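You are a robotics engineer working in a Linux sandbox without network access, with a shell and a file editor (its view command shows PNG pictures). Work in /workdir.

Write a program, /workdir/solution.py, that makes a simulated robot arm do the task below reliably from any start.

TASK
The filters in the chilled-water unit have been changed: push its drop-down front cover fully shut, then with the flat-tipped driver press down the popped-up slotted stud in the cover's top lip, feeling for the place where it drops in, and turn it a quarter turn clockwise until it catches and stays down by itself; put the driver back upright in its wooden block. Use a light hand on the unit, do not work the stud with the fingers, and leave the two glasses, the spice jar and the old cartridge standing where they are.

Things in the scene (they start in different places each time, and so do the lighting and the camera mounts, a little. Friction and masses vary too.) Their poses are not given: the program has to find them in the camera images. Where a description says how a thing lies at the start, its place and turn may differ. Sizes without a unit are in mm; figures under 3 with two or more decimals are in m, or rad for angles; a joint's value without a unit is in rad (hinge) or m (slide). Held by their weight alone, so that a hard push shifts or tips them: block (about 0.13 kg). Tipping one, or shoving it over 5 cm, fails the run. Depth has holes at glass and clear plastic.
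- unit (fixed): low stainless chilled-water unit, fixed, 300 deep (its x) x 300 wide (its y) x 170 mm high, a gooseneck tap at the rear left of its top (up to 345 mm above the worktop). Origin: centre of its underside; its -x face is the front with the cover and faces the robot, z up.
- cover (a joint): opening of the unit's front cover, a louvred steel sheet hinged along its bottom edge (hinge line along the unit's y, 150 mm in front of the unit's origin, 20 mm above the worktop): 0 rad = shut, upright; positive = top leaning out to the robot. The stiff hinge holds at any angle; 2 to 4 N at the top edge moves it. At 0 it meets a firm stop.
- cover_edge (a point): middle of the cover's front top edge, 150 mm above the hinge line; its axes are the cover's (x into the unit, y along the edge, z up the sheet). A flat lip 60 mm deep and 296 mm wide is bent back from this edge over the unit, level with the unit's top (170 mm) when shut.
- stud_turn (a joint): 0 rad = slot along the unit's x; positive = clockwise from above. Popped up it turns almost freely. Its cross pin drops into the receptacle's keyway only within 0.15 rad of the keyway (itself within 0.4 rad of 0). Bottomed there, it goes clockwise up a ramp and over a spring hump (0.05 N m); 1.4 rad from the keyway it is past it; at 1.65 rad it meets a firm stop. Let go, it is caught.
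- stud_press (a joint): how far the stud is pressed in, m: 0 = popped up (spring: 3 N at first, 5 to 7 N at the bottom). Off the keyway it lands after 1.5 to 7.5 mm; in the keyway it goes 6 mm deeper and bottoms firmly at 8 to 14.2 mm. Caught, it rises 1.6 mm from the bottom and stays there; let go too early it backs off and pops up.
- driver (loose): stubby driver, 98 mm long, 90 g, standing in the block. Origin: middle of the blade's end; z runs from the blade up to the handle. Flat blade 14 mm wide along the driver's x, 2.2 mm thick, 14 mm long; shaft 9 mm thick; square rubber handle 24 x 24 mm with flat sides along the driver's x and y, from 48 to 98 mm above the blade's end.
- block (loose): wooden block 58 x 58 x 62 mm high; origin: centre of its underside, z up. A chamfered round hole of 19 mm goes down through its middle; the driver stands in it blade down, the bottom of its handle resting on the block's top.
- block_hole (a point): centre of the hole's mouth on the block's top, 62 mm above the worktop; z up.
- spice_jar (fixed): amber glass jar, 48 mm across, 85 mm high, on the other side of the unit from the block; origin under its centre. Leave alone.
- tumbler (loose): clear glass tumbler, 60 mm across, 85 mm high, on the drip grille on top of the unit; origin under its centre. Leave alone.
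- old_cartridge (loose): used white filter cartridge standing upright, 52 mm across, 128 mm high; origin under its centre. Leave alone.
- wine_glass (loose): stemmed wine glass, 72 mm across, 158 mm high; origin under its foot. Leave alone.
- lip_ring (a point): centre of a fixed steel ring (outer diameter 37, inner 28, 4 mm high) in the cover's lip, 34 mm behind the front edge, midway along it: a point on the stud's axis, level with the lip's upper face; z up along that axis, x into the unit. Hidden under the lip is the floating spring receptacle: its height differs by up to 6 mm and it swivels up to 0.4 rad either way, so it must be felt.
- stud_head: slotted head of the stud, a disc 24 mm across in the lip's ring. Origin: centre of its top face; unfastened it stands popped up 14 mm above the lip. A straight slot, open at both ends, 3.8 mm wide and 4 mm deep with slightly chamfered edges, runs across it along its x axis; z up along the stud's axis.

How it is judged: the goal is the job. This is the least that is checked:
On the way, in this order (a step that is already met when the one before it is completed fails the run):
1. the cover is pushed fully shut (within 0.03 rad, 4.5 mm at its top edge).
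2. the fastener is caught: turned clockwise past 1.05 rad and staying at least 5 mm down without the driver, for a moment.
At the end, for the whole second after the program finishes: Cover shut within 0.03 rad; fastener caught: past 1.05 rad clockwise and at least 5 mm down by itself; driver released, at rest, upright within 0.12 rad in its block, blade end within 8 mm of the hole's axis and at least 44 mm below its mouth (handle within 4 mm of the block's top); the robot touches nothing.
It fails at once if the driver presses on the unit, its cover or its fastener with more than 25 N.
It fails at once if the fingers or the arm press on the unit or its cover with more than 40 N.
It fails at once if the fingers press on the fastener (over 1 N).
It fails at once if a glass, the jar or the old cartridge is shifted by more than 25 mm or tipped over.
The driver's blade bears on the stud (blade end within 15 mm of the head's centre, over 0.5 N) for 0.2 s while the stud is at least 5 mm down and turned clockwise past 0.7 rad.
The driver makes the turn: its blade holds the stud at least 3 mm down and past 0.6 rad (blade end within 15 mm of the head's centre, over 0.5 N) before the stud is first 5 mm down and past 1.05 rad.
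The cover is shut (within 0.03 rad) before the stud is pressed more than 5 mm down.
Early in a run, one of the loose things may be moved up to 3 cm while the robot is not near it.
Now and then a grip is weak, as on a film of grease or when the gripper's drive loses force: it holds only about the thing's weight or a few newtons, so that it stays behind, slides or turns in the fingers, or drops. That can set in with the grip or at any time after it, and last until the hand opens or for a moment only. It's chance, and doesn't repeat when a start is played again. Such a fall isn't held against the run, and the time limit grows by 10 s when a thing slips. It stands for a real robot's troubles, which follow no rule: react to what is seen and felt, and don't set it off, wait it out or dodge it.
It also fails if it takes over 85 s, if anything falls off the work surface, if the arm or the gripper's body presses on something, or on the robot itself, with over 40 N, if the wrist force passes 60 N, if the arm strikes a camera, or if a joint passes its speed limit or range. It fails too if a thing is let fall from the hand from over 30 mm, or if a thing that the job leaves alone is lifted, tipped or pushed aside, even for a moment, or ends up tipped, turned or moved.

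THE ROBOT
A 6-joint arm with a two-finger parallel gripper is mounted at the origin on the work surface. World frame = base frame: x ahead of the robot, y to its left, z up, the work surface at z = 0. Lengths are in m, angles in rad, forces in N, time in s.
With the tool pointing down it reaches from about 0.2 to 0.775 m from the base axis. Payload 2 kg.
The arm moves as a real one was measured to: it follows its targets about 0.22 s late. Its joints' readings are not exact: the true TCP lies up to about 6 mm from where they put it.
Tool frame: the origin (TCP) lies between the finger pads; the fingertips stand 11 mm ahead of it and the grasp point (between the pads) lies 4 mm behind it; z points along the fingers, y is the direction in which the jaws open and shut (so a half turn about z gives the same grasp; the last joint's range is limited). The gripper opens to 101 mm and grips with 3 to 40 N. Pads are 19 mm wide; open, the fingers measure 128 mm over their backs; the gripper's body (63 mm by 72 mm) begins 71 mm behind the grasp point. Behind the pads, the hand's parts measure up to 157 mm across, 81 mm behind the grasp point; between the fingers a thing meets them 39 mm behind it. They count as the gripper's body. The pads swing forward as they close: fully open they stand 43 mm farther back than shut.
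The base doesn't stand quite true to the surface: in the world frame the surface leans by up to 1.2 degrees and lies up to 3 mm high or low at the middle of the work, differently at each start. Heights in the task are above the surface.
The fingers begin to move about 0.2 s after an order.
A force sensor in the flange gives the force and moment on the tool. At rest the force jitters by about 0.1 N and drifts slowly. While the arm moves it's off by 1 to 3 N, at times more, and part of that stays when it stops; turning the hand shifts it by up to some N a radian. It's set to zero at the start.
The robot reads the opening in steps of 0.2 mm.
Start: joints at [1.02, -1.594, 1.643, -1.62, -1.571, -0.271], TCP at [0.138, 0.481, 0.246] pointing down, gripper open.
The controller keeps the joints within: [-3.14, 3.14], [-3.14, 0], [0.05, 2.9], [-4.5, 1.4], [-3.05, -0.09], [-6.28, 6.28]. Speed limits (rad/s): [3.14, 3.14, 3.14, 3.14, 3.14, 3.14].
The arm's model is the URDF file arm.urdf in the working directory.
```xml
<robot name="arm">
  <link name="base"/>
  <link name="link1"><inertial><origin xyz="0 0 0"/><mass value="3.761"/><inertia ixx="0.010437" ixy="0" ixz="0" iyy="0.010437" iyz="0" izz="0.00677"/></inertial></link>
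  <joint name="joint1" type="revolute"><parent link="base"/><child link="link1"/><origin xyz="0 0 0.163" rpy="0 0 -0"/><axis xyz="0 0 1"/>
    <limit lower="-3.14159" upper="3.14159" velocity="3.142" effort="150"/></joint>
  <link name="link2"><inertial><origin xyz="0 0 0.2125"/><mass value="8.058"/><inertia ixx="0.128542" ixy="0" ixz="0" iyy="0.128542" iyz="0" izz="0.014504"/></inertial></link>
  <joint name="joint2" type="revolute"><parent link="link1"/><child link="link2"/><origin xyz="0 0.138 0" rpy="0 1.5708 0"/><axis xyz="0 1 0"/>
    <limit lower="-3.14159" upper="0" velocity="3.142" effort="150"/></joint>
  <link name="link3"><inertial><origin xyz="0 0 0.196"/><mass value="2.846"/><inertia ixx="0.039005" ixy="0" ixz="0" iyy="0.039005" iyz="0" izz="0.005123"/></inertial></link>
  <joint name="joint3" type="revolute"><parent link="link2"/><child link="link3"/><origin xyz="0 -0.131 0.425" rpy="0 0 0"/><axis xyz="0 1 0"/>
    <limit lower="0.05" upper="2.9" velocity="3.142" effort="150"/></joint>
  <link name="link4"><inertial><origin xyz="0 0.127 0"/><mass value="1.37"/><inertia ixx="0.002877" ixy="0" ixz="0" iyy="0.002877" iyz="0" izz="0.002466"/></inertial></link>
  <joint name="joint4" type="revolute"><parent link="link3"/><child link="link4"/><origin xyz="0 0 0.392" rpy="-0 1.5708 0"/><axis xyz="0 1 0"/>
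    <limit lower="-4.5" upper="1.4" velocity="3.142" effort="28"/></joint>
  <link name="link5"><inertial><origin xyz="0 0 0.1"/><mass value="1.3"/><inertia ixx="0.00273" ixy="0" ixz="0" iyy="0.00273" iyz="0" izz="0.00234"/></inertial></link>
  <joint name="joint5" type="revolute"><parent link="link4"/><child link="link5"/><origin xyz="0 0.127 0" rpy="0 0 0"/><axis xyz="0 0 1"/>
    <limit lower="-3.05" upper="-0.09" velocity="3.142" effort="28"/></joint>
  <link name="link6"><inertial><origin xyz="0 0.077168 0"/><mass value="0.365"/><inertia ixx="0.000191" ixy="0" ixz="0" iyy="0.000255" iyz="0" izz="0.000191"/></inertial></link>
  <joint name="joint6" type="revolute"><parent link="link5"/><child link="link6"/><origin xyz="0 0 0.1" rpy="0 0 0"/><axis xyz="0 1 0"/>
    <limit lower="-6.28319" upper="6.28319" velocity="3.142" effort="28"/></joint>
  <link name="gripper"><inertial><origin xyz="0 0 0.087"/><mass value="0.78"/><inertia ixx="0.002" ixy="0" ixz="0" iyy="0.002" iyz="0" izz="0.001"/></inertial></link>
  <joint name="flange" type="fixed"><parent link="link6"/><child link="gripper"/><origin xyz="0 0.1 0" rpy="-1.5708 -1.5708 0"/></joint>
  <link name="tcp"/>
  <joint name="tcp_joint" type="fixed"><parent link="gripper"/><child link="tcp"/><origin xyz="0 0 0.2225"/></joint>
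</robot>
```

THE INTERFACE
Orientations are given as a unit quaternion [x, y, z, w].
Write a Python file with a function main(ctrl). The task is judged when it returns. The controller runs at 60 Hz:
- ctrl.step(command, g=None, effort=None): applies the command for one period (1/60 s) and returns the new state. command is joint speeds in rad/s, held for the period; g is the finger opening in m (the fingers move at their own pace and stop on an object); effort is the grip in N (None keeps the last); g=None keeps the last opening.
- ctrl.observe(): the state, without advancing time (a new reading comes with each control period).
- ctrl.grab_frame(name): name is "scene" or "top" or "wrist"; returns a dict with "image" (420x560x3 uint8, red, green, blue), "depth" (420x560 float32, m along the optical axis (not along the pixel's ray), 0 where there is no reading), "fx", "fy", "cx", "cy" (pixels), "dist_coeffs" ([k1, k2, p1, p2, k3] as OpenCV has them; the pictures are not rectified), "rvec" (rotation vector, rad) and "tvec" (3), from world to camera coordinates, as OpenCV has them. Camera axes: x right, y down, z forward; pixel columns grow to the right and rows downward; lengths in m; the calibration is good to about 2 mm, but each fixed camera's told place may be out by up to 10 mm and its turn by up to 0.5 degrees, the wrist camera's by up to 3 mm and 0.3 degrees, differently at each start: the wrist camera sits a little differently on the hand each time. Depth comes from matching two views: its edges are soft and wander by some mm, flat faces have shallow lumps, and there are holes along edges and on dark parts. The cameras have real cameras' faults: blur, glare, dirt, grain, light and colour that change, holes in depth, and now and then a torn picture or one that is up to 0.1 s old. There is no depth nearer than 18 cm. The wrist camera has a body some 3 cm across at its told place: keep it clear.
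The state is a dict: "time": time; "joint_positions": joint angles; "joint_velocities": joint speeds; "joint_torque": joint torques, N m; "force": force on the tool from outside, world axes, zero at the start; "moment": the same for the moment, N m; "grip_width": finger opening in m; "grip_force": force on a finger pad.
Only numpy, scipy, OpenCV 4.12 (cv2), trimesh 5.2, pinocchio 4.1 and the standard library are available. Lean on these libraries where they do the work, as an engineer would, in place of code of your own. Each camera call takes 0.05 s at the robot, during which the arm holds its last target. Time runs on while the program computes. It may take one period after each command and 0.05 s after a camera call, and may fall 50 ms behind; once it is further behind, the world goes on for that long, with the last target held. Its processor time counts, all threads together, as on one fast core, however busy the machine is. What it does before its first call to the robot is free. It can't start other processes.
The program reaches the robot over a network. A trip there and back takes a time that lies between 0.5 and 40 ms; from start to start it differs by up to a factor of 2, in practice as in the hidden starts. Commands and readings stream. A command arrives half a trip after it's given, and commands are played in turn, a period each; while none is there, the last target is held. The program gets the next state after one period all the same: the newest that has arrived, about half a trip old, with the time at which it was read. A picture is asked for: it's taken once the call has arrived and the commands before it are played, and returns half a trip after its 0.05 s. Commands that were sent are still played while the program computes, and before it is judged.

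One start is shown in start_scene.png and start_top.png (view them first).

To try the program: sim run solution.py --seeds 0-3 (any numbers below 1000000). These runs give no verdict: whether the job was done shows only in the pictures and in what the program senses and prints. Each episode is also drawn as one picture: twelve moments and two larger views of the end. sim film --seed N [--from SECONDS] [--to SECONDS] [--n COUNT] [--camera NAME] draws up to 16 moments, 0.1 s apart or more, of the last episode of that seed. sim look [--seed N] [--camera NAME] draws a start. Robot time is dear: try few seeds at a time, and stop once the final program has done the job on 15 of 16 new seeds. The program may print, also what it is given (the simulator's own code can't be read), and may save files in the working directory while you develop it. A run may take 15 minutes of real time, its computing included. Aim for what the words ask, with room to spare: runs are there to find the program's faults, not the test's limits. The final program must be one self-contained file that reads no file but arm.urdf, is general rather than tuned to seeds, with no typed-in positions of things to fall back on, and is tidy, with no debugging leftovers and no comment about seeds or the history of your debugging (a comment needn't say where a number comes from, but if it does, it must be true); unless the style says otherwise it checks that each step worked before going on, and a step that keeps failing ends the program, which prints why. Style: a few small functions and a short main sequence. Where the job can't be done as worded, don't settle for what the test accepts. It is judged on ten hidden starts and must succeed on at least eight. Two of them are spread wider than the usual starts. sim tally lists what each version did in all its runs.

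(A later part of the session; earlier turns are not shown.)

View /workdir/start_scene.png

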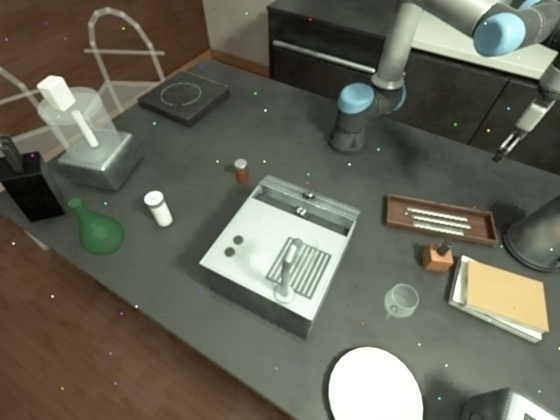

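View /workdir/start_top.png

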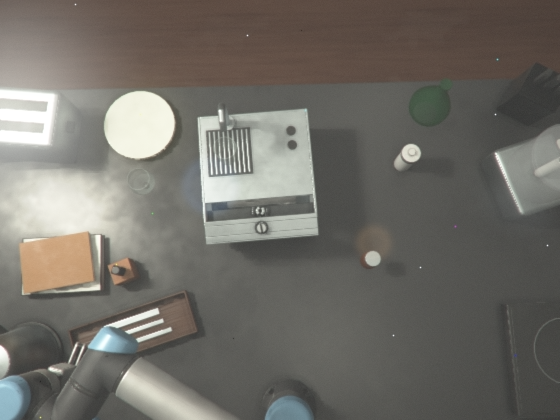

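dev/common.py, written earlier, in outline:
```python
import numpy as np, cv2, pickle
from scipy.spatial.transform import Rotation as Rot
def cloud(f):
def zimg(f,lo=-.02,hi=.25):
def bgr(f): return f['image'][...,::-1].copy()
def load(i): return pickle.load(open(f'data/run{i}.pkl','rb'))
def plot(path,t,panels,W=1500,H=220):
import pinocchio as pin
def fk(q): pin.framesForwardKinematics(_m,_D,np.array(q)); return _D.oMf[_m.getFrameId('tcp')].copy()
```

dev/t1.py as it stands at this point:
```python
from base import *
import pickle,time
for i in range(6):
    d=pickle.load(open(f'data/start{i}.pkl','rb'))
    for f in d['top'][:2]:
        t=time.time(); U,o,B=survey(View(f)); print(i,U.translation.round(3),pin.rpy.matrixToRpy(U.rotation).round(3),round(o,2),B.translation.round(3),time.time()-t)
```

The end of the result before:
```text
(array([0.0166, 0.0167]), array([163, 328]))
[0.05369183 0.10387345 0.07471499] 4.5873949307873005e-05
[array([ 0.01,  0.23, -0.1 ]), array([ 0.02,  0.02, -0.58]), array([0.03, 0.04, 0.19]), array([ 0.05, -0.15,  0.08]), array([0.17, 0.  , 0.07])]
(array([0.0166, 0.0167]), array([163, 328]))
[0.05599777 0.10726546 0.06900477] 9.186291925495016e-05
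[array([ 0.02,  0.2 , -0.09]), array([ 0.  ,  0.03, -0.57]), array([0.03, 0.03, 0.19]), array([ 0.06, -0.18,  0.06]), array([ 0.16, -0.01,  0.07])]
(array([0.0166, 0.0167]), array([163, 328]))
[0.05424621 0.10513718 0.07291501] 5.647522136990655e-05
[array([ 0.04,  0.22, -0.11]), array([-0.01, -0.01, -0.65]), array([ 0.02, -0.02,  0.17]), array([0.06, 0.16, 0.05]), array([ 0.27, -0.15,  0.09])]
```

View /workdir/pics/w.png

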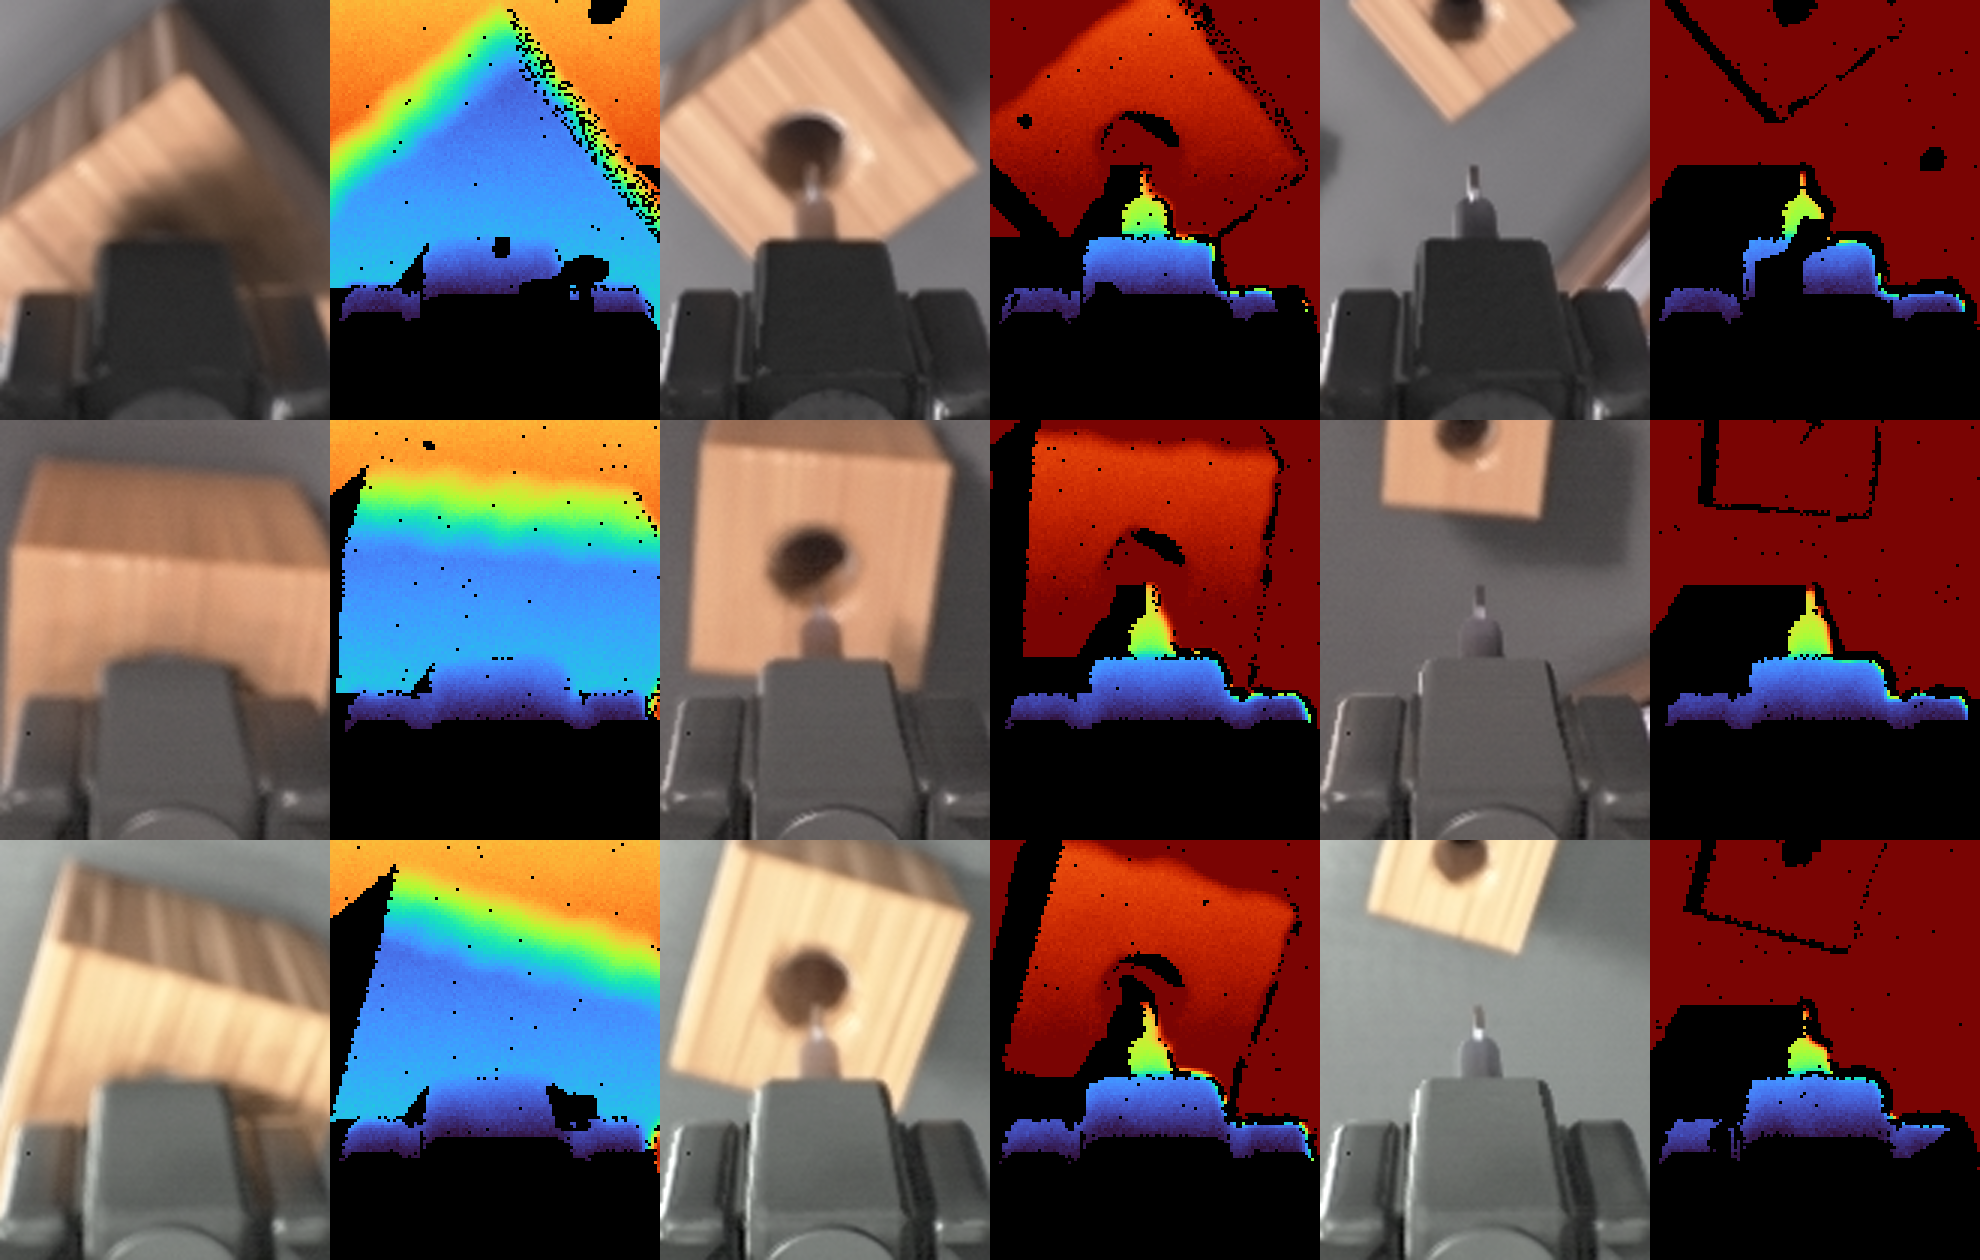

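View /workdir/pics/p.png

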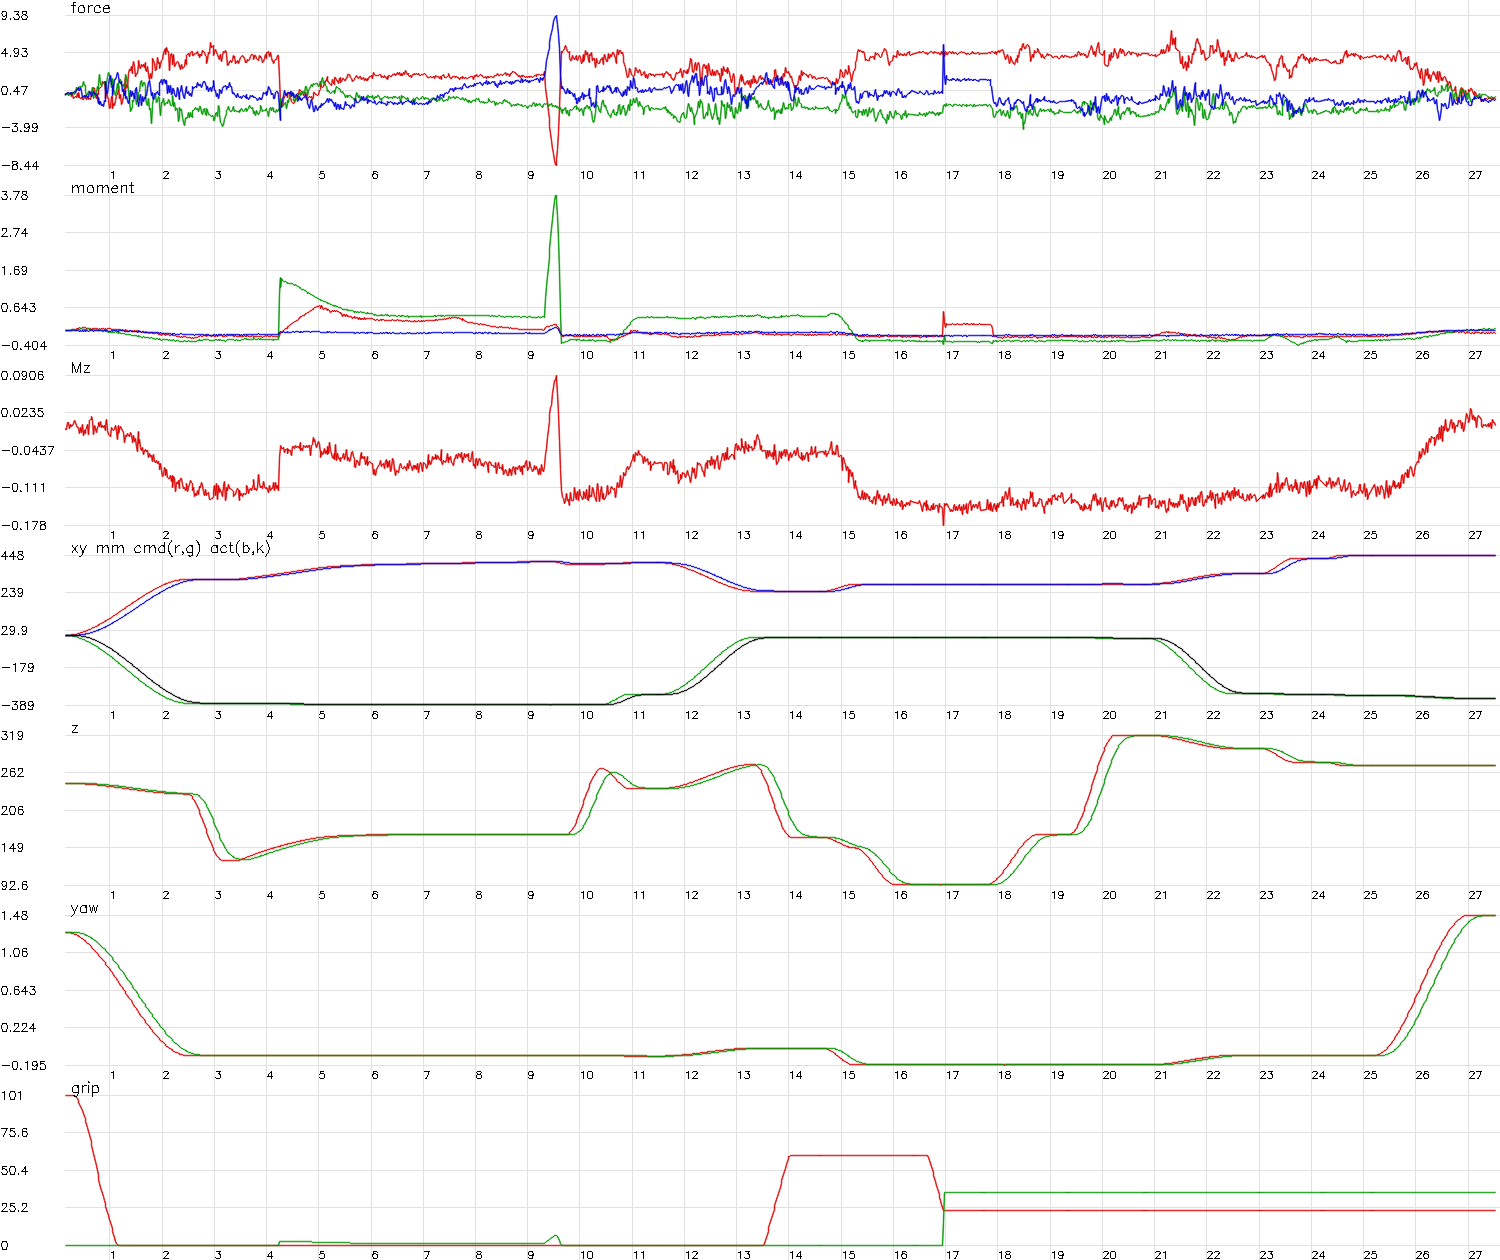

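```bash
cd /workdir; cat > dev/part1.py <<'E'
"""Shut the chilled-water unit's cover and lock its quarter-turn stud with the driver."""
import cv2
import numpy as np
import pinocchio as pin
from scipy import ndimage, stats

cv2.setNumThreads(1)

DT = 1 / 60
UNIT_TOP, UNIT_HALF, HINGE_Z, COVER_HEIGHT = 0.170, 0.150, 0.020, 0.150
STUD_X, SLOT_DEPTH = -0.116, 0.004
BLOCK_TOP, SHAFT, DRIVER_LENGTH = 0.062, 0.048, 0.098
GRIP_AT = 0.070         # blade end to TCP
TRAVEL_Z = 0.30         # TCP height at which a carried driver clears the unit
LEVER = 0.32            # force sensor's moment origin to TCP


class Failed(Exception):
    """A step did not work."""


# ---------------------------------------------------------------- geometry

def pose(x=0.0, y=0.0, z=0.0, yaw=0.0, pitch=0.0, roll=0.0):
    return pin.SE3(pin.rpy.rpyToMatrix(roll, pitch, yaw), np.array([x, y, z], float))


def hand(x=0.0, y=0.0, z=0.0, yaw=0.0, pitch=0.0):
    """Tool pose with the fingers pointing down."""
    return pose(x, y, z, yaw, pitch, np.pi)


def apply(frame, points):
    return points @ frame.rotation.T + frame.translation


def yaw_of(frame):
    return np.arctan2(frame.rotation[1, 0], frame.rotation[0, 0])


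def wrap(angle, period):
    return (angle + period / 2) % period - period / 2


def grid(*axes):
    return np.stack(np.meshgrid(*axes, indexing="ij"), -1)


def level(frame, points, bands):
    """Lift and tilt a frame onto the plane formed by the world points near its z = 0."""
    for band in bands:
        p = apply(frame.inverse(), points)
        p = p[np.abs(p[:, 2]) < band]
        if len(p) < 50:
            raise Failed("no flat face where one is expected")
        a, b, c = np.linalg.lstsq(np.c_[p[:, :2], np.ones(len(p))], p[:, 2], rcond=None)[0]
        frame = frame * pose(z=c, pitch=-np.arctan(a), roll=np.arctan(b))
    return frame


# ---------------------------------------------------------------- vision

class View:
    """Frames of one camera at rest, averaged and undistorted."""

    def __init__(self, frames, tool=None):
        f = frames[-1]
        self.tool = tool
        self.K = np.array([[f["fx"], 0, f["cx"]], [0, f["fy"], f["cy"]], [0, 0, 1]])
        self.camera = pin.SE3(pin.exp3(np.ravel(f["rvec"])), np.ravel(f["tvec"])).inverse()
        maps = cv2.initUndistortRectifyMap(self.K, np.ravel(f["dist_coeffs"]), None, self.K,
                                           f["depth"].shape[::-1], cv2.CV_32FC1)
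        image = np.mean([f["image"] for f in frames], 0, dtype=np.float32)
        depths = np.array([f["depth"] for f in frames], np.float32)
        depth = depths.sum(0) / np.maximum((depths > 0).sum(0, dtype=np.float32), 1)
        self.image = cv2.remap(image, *maps, cv2.INTER_LINEAR)
        self.depth = cv2.remap(depth, *maps, cv2.INTER_NEAREST)
        self.wood = (self.image[..., 0] - self.image[..., 2]) / (self.image.sum(2) + 1)

    def cloud(self, frame, step=2):
        """Depth points in a frame, and how wood-coloured each is."""
        v, u = np.multiply(np.nonzero(self.depth[::step, ::step]), step)
        points = np.c_[u, v, np.ones(len(u))] @ np.linalg.inv(self.K).T * self.depth[v, u, None]
        return apply(frame.actInv(self.camera), points), self.wood[v, u]

    def sample(self, layer, frame, points, mode=cv2.INTER_LINEAR):
        """A picture layer's values where a 2-D array of a frame's points appears."""
        uv = apply(self.camera.actInv(frame), points) @ self.K.T
        return cv2.remap(layer, (uv[..., :2] / uv[..., 2:]).astype(np.float32), None, mode)

    def gap(self, frame, points):
        """How far behind each point the camera sees a surface; nan where it has no depth."""
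        seen = self.sample(self.depth, frame, points, cv2.INTER_NEAREST)
        return np.where(seen > 0, seen - apply(self.camera.actInv(frame), points)[..., 2], np.nan)


def plane(half, cell):
    ticks = np.arange(-round(half / cell), round(half / cell) + 1) * cell
    return grid(ticks, ticks, [0.0])[:, :, 0]


def inside(distance, blur=0.0006):
    return np.clip(0.5 - distance / (2 * blur), 0, 1)


def match(picture, cell, shape, half, yaws):
    """Best fit of shape(x, y) to a picture sampled on plane(): its pose and correlation."""
    points = plane(half, cell)
    fits = []
    for yaw in yaws:
        x, y, _ = apply(pose(yaw=-yaw), points).transpose(2, 0, 1)
        scores = cv2.matchTemplate(picture.astype(np.float32), shape(x, y).astype(np.float32),
                                   cv2.TM_CCOEFF_NORMED)
        at = np.array(np.unravel_index(scores.argmax(), scores.shape))
        fits.append((scores.max(), yaw, *((at - (len(scores) - 1) / 2) * cell)))
    score, yaw, x, y = max(fits)
    return pose(x, y, 0, yaw), score


def find_unit(view):
    """Rough pose of the unit from the top camera."""
    p = view.cloud(pose())[0]
    p = p[(p[:, 0] > 0.2) & (np.hypot(p[:, 0], p[:, 1]) < 1.0)]
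    table = level(pose(), p[::3], (0.03, 0.012, 0.006))
    p = apply(table.inverse(), p)
    top = p[(np.abs(p[:, 2] - UNIT_TOP) < 0.012) & (np.abs(p[:, 1]) < 0.5)]
    cells = tuple(((top[:, :2] - top[:, :2].min(0)) / 0.007).astype(int).T)
    mask = np.zeros(np.max(cells, 1) + 1, bool)
    mask[cells] = True
    labels = ndimage.label(ndimage.binary_opening(mask, np.ones((3, 3))))[0][cells]
    plate = top[labels == np.bincount(labels, labels > 0).argmax()]
    centre, size, angle = cv2.minAreaRect(plate[:, :2].astype(np.float32))
    if min(size) < 0.2:
        raise Failed("the unit is not in the top camera's picture")
    unit = pose(*centre, yaw=wrap(np.radians(angle), np.pi / 2))
    rear = np.percentile(apply(unit.inverse(), plate)[:, 0], 99.3)
    return table * unit * pose(x=rear - UNIT_HALF)


def find_block(view, unit):
    """Rough place of the block from the top camera: wood at its height with bare worktop around."""
    table = unit * pose(yaw=-yaw_of(unit))
    p, wood = view.cloud(table, 1)
    edges = np.arange(-0.7, 0.7, 0.004)
    near = (np.hypot(*apply(table, p)[:, :2].T) < 0.8) & (np.abs(p[:, :2]).max(1) < edges[-1]) & (p[:, 2] > -0.03)
    p, wood = p[near], wood[near]
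    cells = np.ravel_multi_index(((p[:, :2] - edges[0]) / 0.004).astype(int).T, (len(edges),) * 2)
    radius = np.linalg.norm(plane(0.06, 0.004), axis=2)

    def count(mask, inner, outer):
        counts = np.bincount(cells[mask], minlength=len(edges) ** 2).reshape(len(edges), -1)
        return cv2.filter2D(counts.astype(np.float32), -1, np.float32((radius >= inner) & (radius < outer)))

    def share(mask, *ring):
        return count(mask, *ring) / (count(np.ones_like(mask), *ring) + 5)

    score = (share((wood > 0.07) & (np.abs(p[:, 2] - BLOCK_TOP) < 0.02), 0.012, 0.028)
             * share(p[:, 2] > 0.045, 0, 0.028) * share(p[:, 2] < 0.035, 0.044, 0.06))
    if score.max() < 0.2:
        raise Failed("the block is not in the top camera's picture")
    return table * pose(*(edges[list(np.unravel_index(score.argmax(), score.shape))] + 0.002))


def see_cover(view, unit):
    """The unit's pose, corrected from the cover's front edge, and the cover's opening."""
    p = view.cloud(unit)[0]
    p = p[(np.abs(p[:, 1]) < 0.11) & (p[:, 0] > -0.33) & (np.abs(p[:, 2] - 0.15) < 0.055)]
    if len(p) < 500:
        raise Failed("the cover is not in sight")
    front = np.percentile(p[:, 0], 1)
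    strip = p[(np.abs(p[:, 0] - front - 0.022) < 0.014) & (np.abs(p[:, 1]) > 0.04)]
    lip = level(pose(front + 0.022, 0, np.median(strip[:, 2])), strip, (0.02, 0.005, 0.002))
    opening = np.arcsin(lip.rotation[2, 0])
    p = p[(np.abs(apply(lip.inverse(), p)[:, 2]) < 0.002) & (p[:, 0] < front + 0.03)]
    x, bounds, _ = stats.binned_statistic(p[:, 1], p[:, 0], "min", bins=20)
    slope, x = stats.theilslopes(x, (bounds[1:] + bounds[:-1]) / 2, method="joint", nan_policy="omit")[:2]
    z = lip.translation[2] + (x - lip.translation[0]) * np.tan(opening)
    return unit * pose(x, 0, z, -np.arctan(slope)) * pose(*-cover_edge(opening)), opening


def cover_edge(opening):
    return np.array([-UNIT_HALF - COVER_HEIGHT * np.sin(opening), 0, HINGE_Z + COVER_HEIGHT * np.cos(opening)])


def level_unit(view, unit):
    """The unit's pose, levelled on its top plate."""
    p = view.cloud(unit)[0]
    plate = p[(np.abs(p[:, 1]) < 0.12) & (p[:, 0] > -0.075)]
    return level(unit * pose(z=UNIT_TOP), apply(unit, plate), (0.015, 0.004, 0.0015, 0.001)) * pose(z=-UNIT_TOP)


def see_stud(view, unit):
    """The unit's pose, centred on the stud; the head's height over the lip; its clockwise turn."""
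    def head(x, y):
        return inside(np.hypot(x, y) - 0.012) * inside(0.0019 - np.abs(y))

    def ringed_head(x, y):
        return head(x, y) + 0.6 * inside(0.0185 - np.hypot(x, y))

    grey = view.image.mean(2)
    unit = level_unit(view, unit)
    lip = unit * pose(STUD_X, 0, UNIT_TOP)
    picture = view.sample(grey, lip * pose(z=0.008), plane(0.055, 0.001))
    rough = match(picture, 0.001, ringed_head, 0.021, np.arange(0, np.pi, 0.2))[0]
    p = view.cloud(lip * rough, 1)[0]
    heights = p[(np.hypot(p[:, 0], p[:, 1]) < 0.009) & (np.abs(p[:, 1]) > 0.003), 2]
    if len(heights) < 20:
        raise Failed("no depth on the stud's head")
    height = np.percentile(heights, 60)
    picture = view.sample(grey, lip * rough * pose(z=height), plane(0.019, 0.00025))
    fine, score = match(picture, 0.00025, head, 0.013, np.arange(-0.2, 0.21, 0.02))
    if score < 0.55:
        raise Failed("the stud's slot cannot be made out")
    found = rough * fine
    see_stud.score = score
    return unit * pose(*found.translation), height, wrap(-yaw_of(found) - 0.6, np.pi) + 0.6


def see_block(view, block):
    """The block's pose (turned as given), from the outline of its top."""
    def square(x, y):
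        return inside(np.maximum(np.abs(x), np.abs(y)) - 0.029)

    p, wood = view.cloud(block)
    z = p[(np.hypot(p[:, 0], p[:, 1]) < 0.045) & (wood > 0.07) & (np.abs(p[:, 2] - BLOCK_TOP) < 0.025), 2]
    if len(z) < 50:
        raise Failed("the block is not in sight")
    block = block * pose(z=np.percentile(z, 65) - BLOCK_TOP)
    top, points = block * pose(z=BLOCK_TOP), plane(0.095, 0.001)
    picture = (view.sample(view.wood, top, points) > 0.07) & ~(view.gap(top, points) > 0.004)
    found, score = match(picture, 0.001, square, 0.042, np.arange(0, np.pi / 2, 0.06))
    see_block.score = score
    if score < 0.5:
        raise Failed("the block's outline cannot be made out")
    return block * pose(*found.translation)


def see_handle(view, block):
    """Pose of the driver standing in the block, up to a quarter turn, seen from straight above."""
    def handle(x, y):
        return -inside(np.maximum(np.maximum(np.abs(x), np.abs(y)) - 0.012, np.hypot(x, y) - 0.015))

    picture = view.sample(view.wood, block * pose(z=BLOCK_TOP + 0.047), plane(0.028, 0.0004))
    found, score = match(picture, 0.0004, handle, 0.017, np.arange(-np.pi / 4, np.pi / 4, 0.025))
    see_handle.score = score
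    if score < 0.7:
        raise Failed("the driver is not standing in the block")
    return block * found * pose(z=BLOCK_TOP - SHAFT)


def see_held(view, held):
    """The driver's pose in the hand, searched over slides along and tilts between the pads."""
    def patch(x, ys, zs):
        return grid([x], ys, zs).reshape(-1, 3) / 1000

    solid = np.vstack([patch(12, [-8, -4, 4, 8], np.arange(48.5, 62)), patch(4, [-2, 0, 2], np.arange(16.5, 32))])
    clear = np.vstack([patch(12, [-9, -7, 7, 9], np.arange(41.5, 48)), patch(4, [-3.5, 3.5], np.arange(2, 9))])
    options = [pose(z=-0.004, pitch=tilt) * pose(z=0.004) * held * pose(z=slide)
               for tilt in np.arange(-30, 31) * 0.02 for slide in np.arange(-32, 23) * 0.001]
    moves = np.array([option.homogeneous for option in options])
    gap = view.gap(view.tool, np.vstack([solid, clear]) @ moves[:, :3, :3].transpose(0, 2, 1) + moves[:, None, :3, 3])
    touch = np.nan_to_num(np.exp(-(gap / 0.003) ** 2))
    hits, through = touch[:, :len(solid)].sum(1), (gap > 0.008)[:, :len(solid)].sum(1)
    score = hits - through - 2 * touch[:, len(solid):].sum(1)
    see_held.score = score.max()
    if score.max() < 15:
        raise Failed("the driver cannot be seen in the hand")
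    return options[score.argmax()]


def blade_crosswise(view, held):
    """Whether the blade lies along the jaws' stroke, its broad side to the camera."""
    gap = view.gap(view.tool * held, grid([0.001], [-0.005, -0.004, 0.004, 0.005], np.linspace(0.002, 0.008, 7))[0])
    blade_crosswise.score = np.mean(np.abs(gap) < 0.007)
    return np.mean(np.abs(gap) < 0.007) > 0.4


def blade_offset(views, held):
    """Sideways shift of the driver that best lays the shaft's and blade's outlines on the pictures' edges."""
    shifts = np.arange(-0.0045, 0.0045, 0.0001)
    strength = 0
    for view in views:
        edges = np.linalg.norm(cv2.Sobel(view.image, -1, 1, 0), axis=2)
        for x, half, heights in ((0.007, 0.0011, np.linspace(0.001, 0.012, 12)), (0, 0.0045, np.linspace(0.010, 0.022, 12))):
            left, right = (view.sample(edges, view.tool * held, grid([x], shifts + side, heights)[0], cv2.INTER_CUBIC)
                           for side in (-half, half))
            strength = strength + np.sqrt(np.abs(left * right)).mean(1)
    return shifts[strength.argmax()]
E
cat > dev/t3.py <<'E'
from part1 import *
from common import load, fk
import time,pickle
np.set_printoptions(precision=4,suppress=True)
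for i in range(6):
    d=pickle.load(open(f'data/start{i}.pkl','rb')); t=time.time(); v=View(d['top']); U=find_unit(v); B=find_block(v,U); print(U.translation,yaw_of(U),B.translation,time.time()-t)
def V(fr,k): return View([fr[1+2*k][3],fr[2+2*k][3]],fk(fr[2+2*k][1]['joint_positions']))
for i in range(5):
    st,fr=load(i); v=View([fr[0][3]]); U=find_unit(v); B=find_block(v,U); print('run',i,U.translation,yaw_of(U))
    if i<2:
        for k in (0,1): U1,o=see_cover(V(fr,k),U); print(' cover',U1.translation,yaw_of(U1),o)
        ks=(3,4,5) if i else (); kb=7
    else: ks=(0,7,8,9); kb=1
    for k in ks:
        v=V(fr,k); t=time.time()
        if k in(0,3,4):
            U,o=see_cover(v,level_unit(v,U)); print(' cover',U.translation,yaw_of(U),o)
        try: U2,h,a=see_stud(v,U); print(' stud',(U2*pose(STUD_X,0,UNIT_TOP)).translation,round(h,4),round(a,3),see_stud.score,pin.rpy.matrixToRpy(U2.rotation),time.time()-t)
        except Failed as e: print(e)
    v=V(fr,kb); t=time.time(); B=see_block(v,B); H=see_handle(v,B); print(' block',B.translation,see_block.score,H.translation,yaw_of(H),see_handle.score,time.time()-t)
    if i>=2:
        for k in (4,5): print(' block',see_block(V(fr,k),B).translation,see_block.score)
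        held=hand(z=0.07)
        for k in range(4,10):
            v=V(fr,k); t=time.time(); h=see_held(v,held); print('  held',h.translation,round(see_held.score),blade_crosswise(v,held),blade_crosswise.score,round(blade_offset([v],held)*1e3,2),round(time.time()-t,3))
E
python dev/t3.py
```

```text
[ 0.6601 -0.0099  0.0097] 0.0018839749605880092 [0.4142 0.3641 0.006 ] 0.15279030799865723
[0.6928 0.0735 0.012 ] -0.09721614988595347 [0.4467 0.4475 0.016 ] 0.13086724281311035
[ 0.694   0.0176 -0.0054] 0.14386183218122542 [ 0.432  -0.4084 -0.0034] 0.13048577308654785
[0.6651 0.0654 0.0041] -0.14409172286674965 [0.4112 0.4154 0.0098] 0.12723708152770996
[0.7035 0.1438 0.0073] -0.08317260955849257 [0.4935 0.6057 0.016 ] 0.09247088432312012
[ 0.7036 -0.033  -0.0115] -0.11668320011196304 [ 0.4217 -0.383  -0.0056] 0.09808754920959473
run 0 [ 0.6949  0.0178 -0.0056] 0.1436792211882686
 cover [ 0.7095  0.0182 -0.0013] 0.13657306253586948 0.5589886495036727
 cover [ 0.71    0.0141 -0.0012] 0.1184947587498117 0.5574601295228632
 block [ 0.436  -0.4242  0.0036] 0.7398386 [ 0.4355 -0.4239  0.0176] 0.38962136630416383 0.97338325 0.09725141525268555
run 1 [0.6915 0.074  0.0119] -0.10127454724928778
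 cover [0.6949 0.065  0.0026] -0.14114692892171063 0.48814375573614754
 cover [0.694  0.0665 0.0024] -0.13507439473914976 0.4820590679389388
 cover [0.6931 0.069  0.0028] -0.12727283322179805 -0.003617513340546555
 stud [0.5751 0.0789 0.1717] 0.0141 0.182 0.88787484 [ 0.0095 -0.0055 -0.1272] 0.10384869575500488
 cover [0.6922 0.0685 0.0016] -0.13216508878877728 0.0011646405166144736
 stud [0.5742 0.0789 0.1713] 0.014 0.182 0.9285342 [ 0.0104 -0.0023 -0.1322] 0.10524153709411621
 stud [0.5783 0.0765 0.1708] 0.0152 0.182 0.9334202 [ 0.0202 -0.0206 -0.1323] 0.08199310302734375
 block [0.4315 0.4471 0.0062] 0.76934165 [0.433  0.4453 0.0202] -0.5853347020426968 0.9500405 0.14615535736083984
run 2 [ 0.6561 -0.0108  0.0098] 0.037873551420243935
 cover [ 0.6675 -0.0128  0.0027] 0.016694387178757642 -0.008774692641377844
 stud [ 0.5476 -0.0127  0.1703] 0.0139 0.082 0.94122845 [ 0.0056 -0.0176  0.0167] 0.10137224197387695
 stud [ 0.5485 -0.0129  0.1703] 0.0139 0.082 0.9542544 [ 0.0041 -0.0187  0.0167] 0.08312439918518066
the stud's slot cannot be made out
the stud's slot cannot be made out
 block [0.4202 0.3752 0.0003] 0.75228214 [0.42   0.3735 0.0143] -0.6604689086451025 0.96100974 0.14196252822875977
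 block [0.4222 0.3742 0.0001] 0.8465421
 block [ 0.4212  0.3752 -0.    ] 0.8570832
  held [ 0.0014 -0.      0.068 ] 75 False 0.03571428571428571 0.6 0.148
  held [ 0.0014 -0.      0.068 ] 43 False 0.0 0.2 0.113
  held [ 0.0014 -0.      0.067 ] 53 False 0.0 0.1 0.106
  held [ 0.0014 -0.      0.068 ] 74 False 0.0 0.5 0.119
  held [ 0.0014 -0.      0.068 ] 73 False 0.03571428571428571 -0.2 0.126
  held [ 0.0014 -0.      0.068 ] 75 False 0.0 0.8 0.121
run 3 [0.701  0.1393 0.0068] -0.08616299031445611
 cover [0.7159 0.1376 0.0029] -0.08707585590156443 -0.006935182850541301
 stud [0.5982 0.141  0.1728] 0.0138 -0.24 0.95344925 [ 0.0153  0.0029 -0.087 ] 0.07388043403625488
 stud [0.5983 0.1405 0.1723] 0.0137 -0.24 0.95091426 [ 0.0135  0.0039 -0.087 ] 0.06420278549194336
the stud's slot cannot be made out
 stud [0.5984 0.1433 0.1715] 0.0149 -0.24 0.9394819 [ 0.0218 -0.009  -0.0871] 0.059870243072509766
 block [0.422  0.4724 0.0088] 0.7843372 [0.4236 0.4701 0.0227] -0.21038106620783095 0.9479628 0.14972686767578125
 block [0.425  0.4714 0.008 ] 0.87340426
 block [0.424  0.4714 0.0084] 0.85488135
  held [ 0.    -0.     0.069] 77 False 0.21428571428571427 -0.8 0.123
  held [ 0.    -0.     0.068] 73 False 0.0 -1.1 0.121
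  held [ 0.    -0.     0.068] 71 False 0.0 -0.8 0.112
  held [ 0.    -0.     0.069] 73 False 0.0 -0.7 0.094
  held [ 0.    -0.     0.069] 76 False 0.07142857142857142 -0.8 0.105
  held [ 0.    -0.     0.069] 78 False 0.14285714285714285 -0.5 0.121
run 4 [ 0.6991 -0.0332 -0.0109] -0.11095998291515083
 cover [ 0.7142 -0.0385  0.0017] -0.13387956944577095 -0.007905729738644545
 stud [ 0.6006 -0.0239  0.1729] 0.014 -0.28 0.9411794 [-0.0063  0.0138 -0.1339] 0.10867047309875488
 stud [ 0.6009 -0.0242  0.1729] 0.0139 -0.28 0.935785 [-0.0065  0.0131 -0.1339] 0.0835108757019043
the stud's slot cannot be made out
the stud's slot cannot be made out
 block [ 0.4304 -0.3832  0.0061] 0.7572921 [ 0.431  -0.3831  0.0201] 0.2646540731252183 0.9454325 0.1477832794189453
 block [ 0.4324 -0.3842  0.0065] 0.8465909
 block [ 0.4294 -0.3842  0.0073] 0.8697485
  held [ 0.0014 -0.      0.068 ] 70 False 0.03571428571428571 -0.4 0.119
  held [ 0.0014 -0.      0.068 ] 71 False 0.0 -0.8 0.117
  held [ 0.0014 -0.      0.067 ] 69 False 0.0 -0.6 0.114
  held [ 0.    -0.     0.069] 60 False 0.0 -0.3 0.121
  held [ 0.0014 -0.      0.067 ] 64 True 0.7142857142857143 3.0 0.111
  held [ 0.0014 -0.      0.068 ] 75 False 0.10714285714285714 -0.8 0.115
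```

```bash
cd /workdir; python - <<'E'
s=open('dev/part1.py').read()
s=s.replace("share(p[:, 2] > 0.045, 0, 0.028)","share(p[:, 2] > BLOCK_TOP + 0.01, 0, 0.014)")
s=s.replace("plate = p[(np.abs(p[:, 1]) < 0.12) & (p[:, 0] > -0.075)]","plate = p[(np.abs(p[:, 1]) < 0.13) & (p[:, 0] > -0.075) & ((p[:, 0] < -0.04) | (p[:, 1] < -0.03))]")
a=s.index("def see_stud"); b=s.index("def see_block")
s=s[:a]+'''def see_stud(view, unit, reach):
    """The unit's pose, centred on the stud; the head's height over the lip; its clockwise turn."""
    def head(x, y):
        return inside(np.hypot(x, y) - 0.012) * inside(0.0019 - np.abs(y))

    def ringed_head(x, y):
        return head(x, y) + 0.6 * inside(0.0185 - np.hypot(x, y))

    def height_at(ring):
        z = p[ring & (np.abs(p[:, 2] - 0.006) < 0.014), 2]
        if len(z) < 20:
            raise Failed("no depth around the stud")
        return np.median(z)

    grey = view.image.mean(2)
    lip = unit * pose(STUD_X, 0, UNIT_TOP)
    picture = view.sample(grey, lip * pose(z=0.009), plane(0.019 + reach, 0.001))
    rough = match(picture, 0.001, ringed_head, 0.019, np.arange(0, np.pi, 0.2))[0]
    p = view.cloud(lip * rough, 1)[0]
    radius = np.hypot(p[:, 0], p[:, 1])
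    top, base = height_at((radius < 0.009) & (np.abs(p[:, 1]) > 0.0035)), height_at(np.abs(radius - 0.027) < 0.004)
    picture = view.sample(grey, lip * rough * pose(z=top), plane(0.019, 0.0002))
    fine, score = match(picture, 0.0002, head, 0.013, np.arange(-0.2, 0.21, 0.025))
    print('stud',round(score,3),round(top,4),round(base,4),(rough*fine).translation.round(4),round(wrap(-yaw_of(rough*fine) - 0.6, np.pi) + 0.6,3))
    if score < 0.55:
        raise Failed("the stud's slot cannot be made out")
    found = rough * fine
    return unit * pose(*found.translation[:2], base), top - base, wrap(-yaw_of(found) - 0.6, np.pi) + 0.6


'''+s[b:]
s=s.replace("np.arange(48.5, 62)","np.arange(49.5, 63)").replace("np.arange(41.5, 48)","np.arange(42.5, 49)")
s=s.replace('''    def __init__(self, frames, tool=None):
        f = frames[-1]
        self.tool = tool
''','''    def __init__(self, frames, tool=pose(), mount_error=pose()):
        f = frames[-1]
        self.tool = tool
''').replace('''        self.camera = pin.SE3(pin.exp3(np.ravel(f["rvec"])), np.ravel(f["tvec"])).inverse()
''','''        told = pin.SE3(pin.exp3(np.ravel(f["rvec"])), np.ravel(f["tvec"])).inverse()
        self.camera = tool * mount_error.actInv(tool.actInv(told))
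''')
open('dev/part1.py','w').write(s)
E
cat > dev/part2.py <<'E'


# ---------------------------------------------------------------- the arm

class Arm:
    """Cartesian moves, wrist pictures and contact loads."""

    def __init__(self, ctrl):
        self.model = pin.buildModelFromUrdf("arm.urdf")
        self.data = self.model.createData()
        self.tcp = self.model.getFrameId("tcp")
        self.ctrl = ctrl
        self.state = ctrl.observe()
        self.q = np.array(self.state["joint_positions"])
        self.wrenches = []
        self.zero = np.zeros(6)
        self.mount_error = pose()

    def fk(self, q):
        pin.framesForwardKinematics(self.model, self.data, np.asarray(q))
        return self.data.oMf[self.tcp].copy()

    def ik(self, goal):
        q = self.q
        for _ in range(30):
            error = pin.log6(self.fk(q).actInv(goal)).vector
            if np.abs(error).max() < 1e-6:
                return q
            q = q + np.linalg.solve(pin.computeFrameJacobian(self.model, self.data, q, self.tcp), error)
        raise Failed("a pose is out of reach")

    @property
    def target(self):
        return self.fk(self.q)

    @property
    def tool(self):
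        return self.fk(self.state["joint_positions"])

    def step(self, goal=None, **grip):
        speed = np.zeros(6) if goal is None else (self.ik(goal) - self.q) / DT
        speed /= max(1, np.abs(speed).max() / 2.6)
        self.q = self.q + speed * DT
        self.state = self.ctrl.step(speed, **grip)
        self.wrenches.append(np.r_[self.state["force"], self.state["moment"]])

    def wait(self, seconds, **grip):
        for _ in range(round(seconds / DT)):
            self.step(**grip)

    def move(self, goal, speed=0.45, spin=1.8, until=lambda: False):
        """Straight, eased move; stops early, returning True, once until() holds."""
        start = self.target
        shift, turn = goal.translation - start.translation, pin.log3(start.rotation.T @ goal.rotation)
        seconds = 0.2 + 1.4 * max(np.linalg.norm(shift) / speed, np.linalg.norm(turn) / spin)
        for s in np.linspace(0, 1, round(seconds / DT) + 1)[1:]:
            s = s * s * (3 - 2 * s)
            self.step(pin.SE3(start.rotation @ pin.exp3(s * turn), start.translation + s * shift))
            if until():
                return True
        return False

    def look(self, settle=0.45):
        self.wait(settle)
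        frames = [self.ctrl.grab_frame("wrist") for _ in range(2)]
        self.step()
        return View(frames, self.tool, self.mount_error)

    def tare(self, settle=0.4):
        self.wait(settle)
        self.zero = np.mean(self.wrenches[-8:], 0)

    def load(self, reach=GRIP_AT):
        """Load the hand puts on things at reach beyond the TCP: force along the tool's axes, torque about its z.

        The sideways forces are taken from the moments, which are steadier than the force readings.
        """
        wrench = self.zero - np.mean(self.wrenches[-3:], 0)
        force, moment = wrench.reshape(2, 3) @ self.tool.rotation
        return np.array([moment[1] / (LEVER + reach), -moment[0] / (LEVER + reach), force[2], moment[2]])


# ---------------------------------------------------------------- the cover

def shut_cover(arm, unit):
    """Push the cover to its stop with the side of the shut fingers; returns the unit's pose."""
    def finger(angle):
        # The fingers rise a little faster than the edge, so that their friction helps to lift it.
        return unit * hand(*cover_edge(angle) + [-0.0095, -0.065, -0.006 - 0.02 * max(angle, 0)])

    arm.step(g=0.0, effort=20)
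    arm.move(unit * hand(-0.22, 0, 0.28))
    unit, opening = see_cover(arm.look(), unit)
    for _ in range(3):
        print('opening',opening)
        angle = max(opening, 0) + 0.1
        arm.move(finger(angle) * pose(z=-0.07))
        arm.move(finger(angle), 0.25)
        arm.tare()
        while angle > -0.08 and arm.load(0)[0] < (6.5 if angle < 0.08 else 18):
            angle -= np.clip(2.5 * (angle - 0.02), 0.03, 0.35) * DT
            arm.step(finger(angle))
        print('stop',angle,arm.load(0))
        arm.move(arm.target * pose(x=-0.012))
        arm.move(arm.target * pose(z=-0.06))
        arm.move(unit * hand(STUD_X - 0.01, 0, 0.255))
        view = arm.look()
        unit, opening = see_cover(view, level_unit(view, unit))
        print('opening',opening)
        if -0.08 < angle and opening < 0.022:
            return see_stud(view, unit, 0.035)[0]
    raise Failed("the cover does not shut")


def calibrate_camera(arm, unit):
    """Find the wrist camera's sideways error from the stud's apparent shift as the hand turns over it."""
    first, ring = arm.tool, pose(STUD_X, 0, UNIT_TOP)
    arm.move(unit * ring * hand(0, -0.01, 0.085, np.pi / 2), spin=2.3)
    seen = see_stud(arm.look(0.55), unit, 0.012)[0]
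    shift = (seen * ring).translation - (unit * ring).translation
    error = np.linalg.solve((arm.tool.rotation - first.rotation)[:2, :2], shift[:2])
    print('mount',error)
    if np.linalg.norm(error) > 0.008:
        raise Failed("the two views of the stud disagree")
    arm.mount_error = pose(*error)
    return pose(*-first.rotation[:, :2] @ error) * unit


# ---------------------------------------------------------------- the driver

GRIPPED = hand(z=GRIP_AT)       # the driver in the tool's frame


def rise(arm, table, height=TRAVEL_Z):
    arm.move(pose(z=max(0, height - table.actInv(arm.target).translation[2])) * arm.target, 0.35)


def find_driver(arm, block):
    """Look straight down on the block; returns its pose and the driver's."""
    for _ in range(3):
        arm.move(block * hand(-0.041, -0.006, 0.16, pitch=-0.3))
        view, guess = arm.look(), block
        block = see_block(view, guess)
        if np.linalg.norm(guess.actInv(block).translation[:2]) < 0.016:
            return block, see_handle(view, block)
    raise Failed("the block's place is unclear")


def take_driver(arm, block):
    """Draw the driver from the block with its blade edge-on to the camera; returns the block's pose."""
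    arm.step(g=0.055)
    block, driver = find_driver(arm, block)
    grasp = driver * GRIPPED.inverse()
    arm.move(grasp * pose(z=-0.05))
    arm.move(grasp, 0.15)
    arm.wait(0.25)
    arm.wait(0.7, g=0.0, effort=40)
    arm.move(grasp * pose(z=-0.09), 0.18)
    view = arm.look(0.35)
    held = see_held(view, GRIPPED)
    print('held',held.translation,see_held.score,blade_crosswise(view,held),blade_crosswise.score,blade_offset([view],GRIPPED),arm.state['grip_width'],arm.state['grip_force'])
    return block


def put_back(arm, block, held):
    rise(arm, block)
    upright = block * pose(z=BLOCK_TOP - SHAFT)
    arm.move(upright * pose(-0.01, 0, TRAVEL_Z - 0.09) * held.inverse())
    arm.move(upright * pose(-0.01, 0, 0.09) * held.inverse())
    block = see_block(arm.look(), block)
    seated = block * pose(z=BLOCK_TOP - SHAFT) * held.inverse()
    arm.move(pose(z=0.055) * seated)
    arm.tare(0.3)
    arm.move(pose(z=0.004) * seated, 0.06)
    arm.move(pose(z=-0.003) * seated, 0.008, until=lambda: arm.load()[2] > 2)
    print('seated',seated.actInv(arm.tool).translation,arm.load())
    arm.move(arm.tool)
    arm.wait(0.6, g=0.05)
    arm.move(arm.target * pose(z=-0.06), 0.25)
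    return find_driver(arm, block)


# ---------------------------------------------------------------- the stud

PRESS = 9.5     # N: more than the stud's spring takes at the bottom


def work(arm, until, sink=0.0, turn=0.0, press=None):
    """Sink (or hold a press) and turn clockwise, yielding sideways, until(depth, angle) holds."""
    while not until():
        load = arm.load()
        give = -0.0004 * (load[:2] - np.clip(load[:2], -0.6, 0.6))
        rate = sink if press is None else 0.00012 * (press - load[2])
        arm.step(arm.target * pose(*np.r_[give, rate, turn] * DT))


def aim(arm, unit):
    """Hover with the blade lined up over the slot; returns the unit's pose and the slot's."""
    ring = pose(STUD_X, 0, UNIT_TOP)
    arm.move(unit * ring * hand(-0.018, 0, TRAVEL_Z - UNIT_TOP - 0.01))
    view = arm.look()
    held = see_held(view, GRIPPED)
    unit, height, turn = see_stud(view, unit, 0.01)
    arm.move(unit * ring * pose(z=height, yaw=-turn) * pose(-0.02, 0, 0.014) * GRIPPED.inverse())
    view = arm.look()
    unit, height, turn = see_stud(view, unit, 0.006)
    print('held',held.translation,see_held.score,blade_offset([view],GRIPPED))
    return unit, unit * ring * pose(z=height - SLOT_DEPTH, yaw=-turn), turn


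def lock_stud(arm, unit):
    unit, slot, turn = aim(arm, unit)
    seated = slot * GRIPPED.inverse()

    def depth():
        return seated.actInv(arm.tool).translation[2]

    def angle():
        return wrap(-yaw_of(unit.actInv(arm.tool)), 2 * np.pi)

    def push():
        return arm.load()[2]

    def say(what):
        print(what,round(arm.state['time'],2),'depth',round(depth()*1e3,2),'angle',round(angle(),3),arm.load().round(2),seated.actInv(arm.tool).translation[:2].round(4))

    arm.move(seated * pose(z=-0.008), 0.1)
    arm.tare()
    work(arm, lambda: push() > 1.8 or depth() > 0.003, sink=0.004)
    say('touch')
    seated = arm.tool
    work(arm, lambda: angle() < -0.45, turn=-0.7)
    arm.wait(0.3); say('back')
    work(arm, lambda: push() > PRESS - 1.5 or depth() > 0.016, sink=0.002)
    say('land')
    arm.wait(0.5); say('landed')
    f=push()
    work(arm, lambda: push() < f - 3 or angle() > 0.6, turn=0.3)
    say('drop')
    arm.wait(0.4)
    work(arm, lambda: push() > PRESS - 1.5 or depth() > 0.016, sink=0.002)
    say('bottom'); a=angle()
    arm.wait(0.5); say('bottomed'); m=arm.load()[3]
    work(arm, lambda: angle() > a + 1.0, turn=0.6, press=PRESS)
    work(arm, lambda: angle() > a + 1.9 or arm.load()[3] > m + 0.25, turn=0.25, press=PRESS)
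    say('stop')
    arm.move(arm.tool * pose(yaw=-0.05))
    arm.move(arm.target * pose(z=-0.004), 0.01)
    arm.move(arm.target * pose(z=-0.03), 0.1)
    arm.move(unit * hand(STUD_X - 0.018, 0, TRAVEL_Z - 0.01))
    print(see_stud(arm.look(), unit, 0.01)[1:])


def main(ctrl):
    arm = Arm(ctrl)
    view = View([ctrl.grab_frame("top") for _ in range(2)])
    unit = find_unit(view)
    block = find_block(view, unit)
    unit = calibrate_camera(arm, shut_cover(arm, unit))
    block = unit * pose(*unit.actInv(block).translation[:2], yaw=-yaw_of(unit))
    arm.move(block * hand(-0.041, 0, 0.25), spin=2.3)
    block = take_driver(arm, block)
    rise(arm, block)
    lock_stud(arm, unit)
    print(put_back(arm, block, GRIPPED)[1].translation)
E
cat dev/part1.py dev/part2.py dev/logwrap.py > dev/x.py; time sim run dev/x.py --seeds 1
```

```text
seed 1: ran (45.68 s, 0.62 s of it while the program computed)
  peaks (forces smoothed over 0.04 s; joint_speed as a share of its limit): {'wrist_N': 32.67, 'joint_speed': 0.62}
  printed:
    opening 0.5513887912722926
    stop 0.004982926181312103 [6.83107244 0.36157133 0.63473137 0.02249082]
    opening -0.0004592233279895165
    stud 0.949 0.0138 -0.0001 [-0.003  -0.0178  0.    ] 0.025
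    stud 0.893 0.0139 -0.0001 [-0.0002 -0.0042  0.    ] 0.025
    mount [-0.00200154 -0.00218967]
    held [0.0014799 0.        0.0699852] 66.57312766636062 False 0.0 -0.00019999999999998838 0.023023000000000002 35.14709293842316
    stud 0.952 0.0139 -0.0001 [ 0.     -0.0002  0.    ] 0.0
    stud 0.945 0.0139 -0.0001 [0. 0. 0.] 0.025
    held [0.0014799 0.        0.0699852] 61.00700743186677 -9.999999999998812e-05
    touch 25.18 depth -0.44 angle 0.025 [ 0.23  0.1   1.84 -0.  ] [-0. -0.]
    back 26.38 depth 0.66 angle -0.588 [0.23 0.49 2.46 0.02] [ 0. -0.]
    land 27.36 depth 1.73 angle -0.605 [0.79 1.51 8.28 0.01] [ 0.0001 -0.    ]
    landed 27.86 depth 1.85 angle -0.605 [ 1.09  2.05 11.19  0.02] [ 0.0001 -0.    ]
    drop 29.69 depth 1.97 angle -0.12 [0.26 0.01 8.13 0.01] [ 0.     -0.0002]
    bottom 30.48 depth 2.44 angle -0.055 [ 0.18 -0.14  8.07 -0.01] [ 0.     -0.0001]
    bottomed 30.98 depth 3.12 angle -0.055 [-0.38 -0.35  4.47 -0.01] [-0.     -0.0002]
    stop 32.88 depth 3.73 angle 0.954 [-2.11  3.45  7.32  0.92] [ 0.0007 -0.0004]
    stud 0.958 0.0141 0.0001 [-0.0002 -0.0001  0.    ] 0.417
    (np.float64(0.013974710120726097), np.float64(0.4165926535897929))
    seated [-1.58226866e-05 -2.08090553e-05 -4.61544508e-04] [ 0.37499328  0.52971963  3.35794992 -0.01005851]
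    [ 0.43931802 -0.42767288  0.01809825]
    log 5 t 44.2917
seed 1 drawn, picture: /workdir/pics/film_12_1.png
1 run

real	1m39.022s
user	0m0.034s
sys	0m0.022s
```

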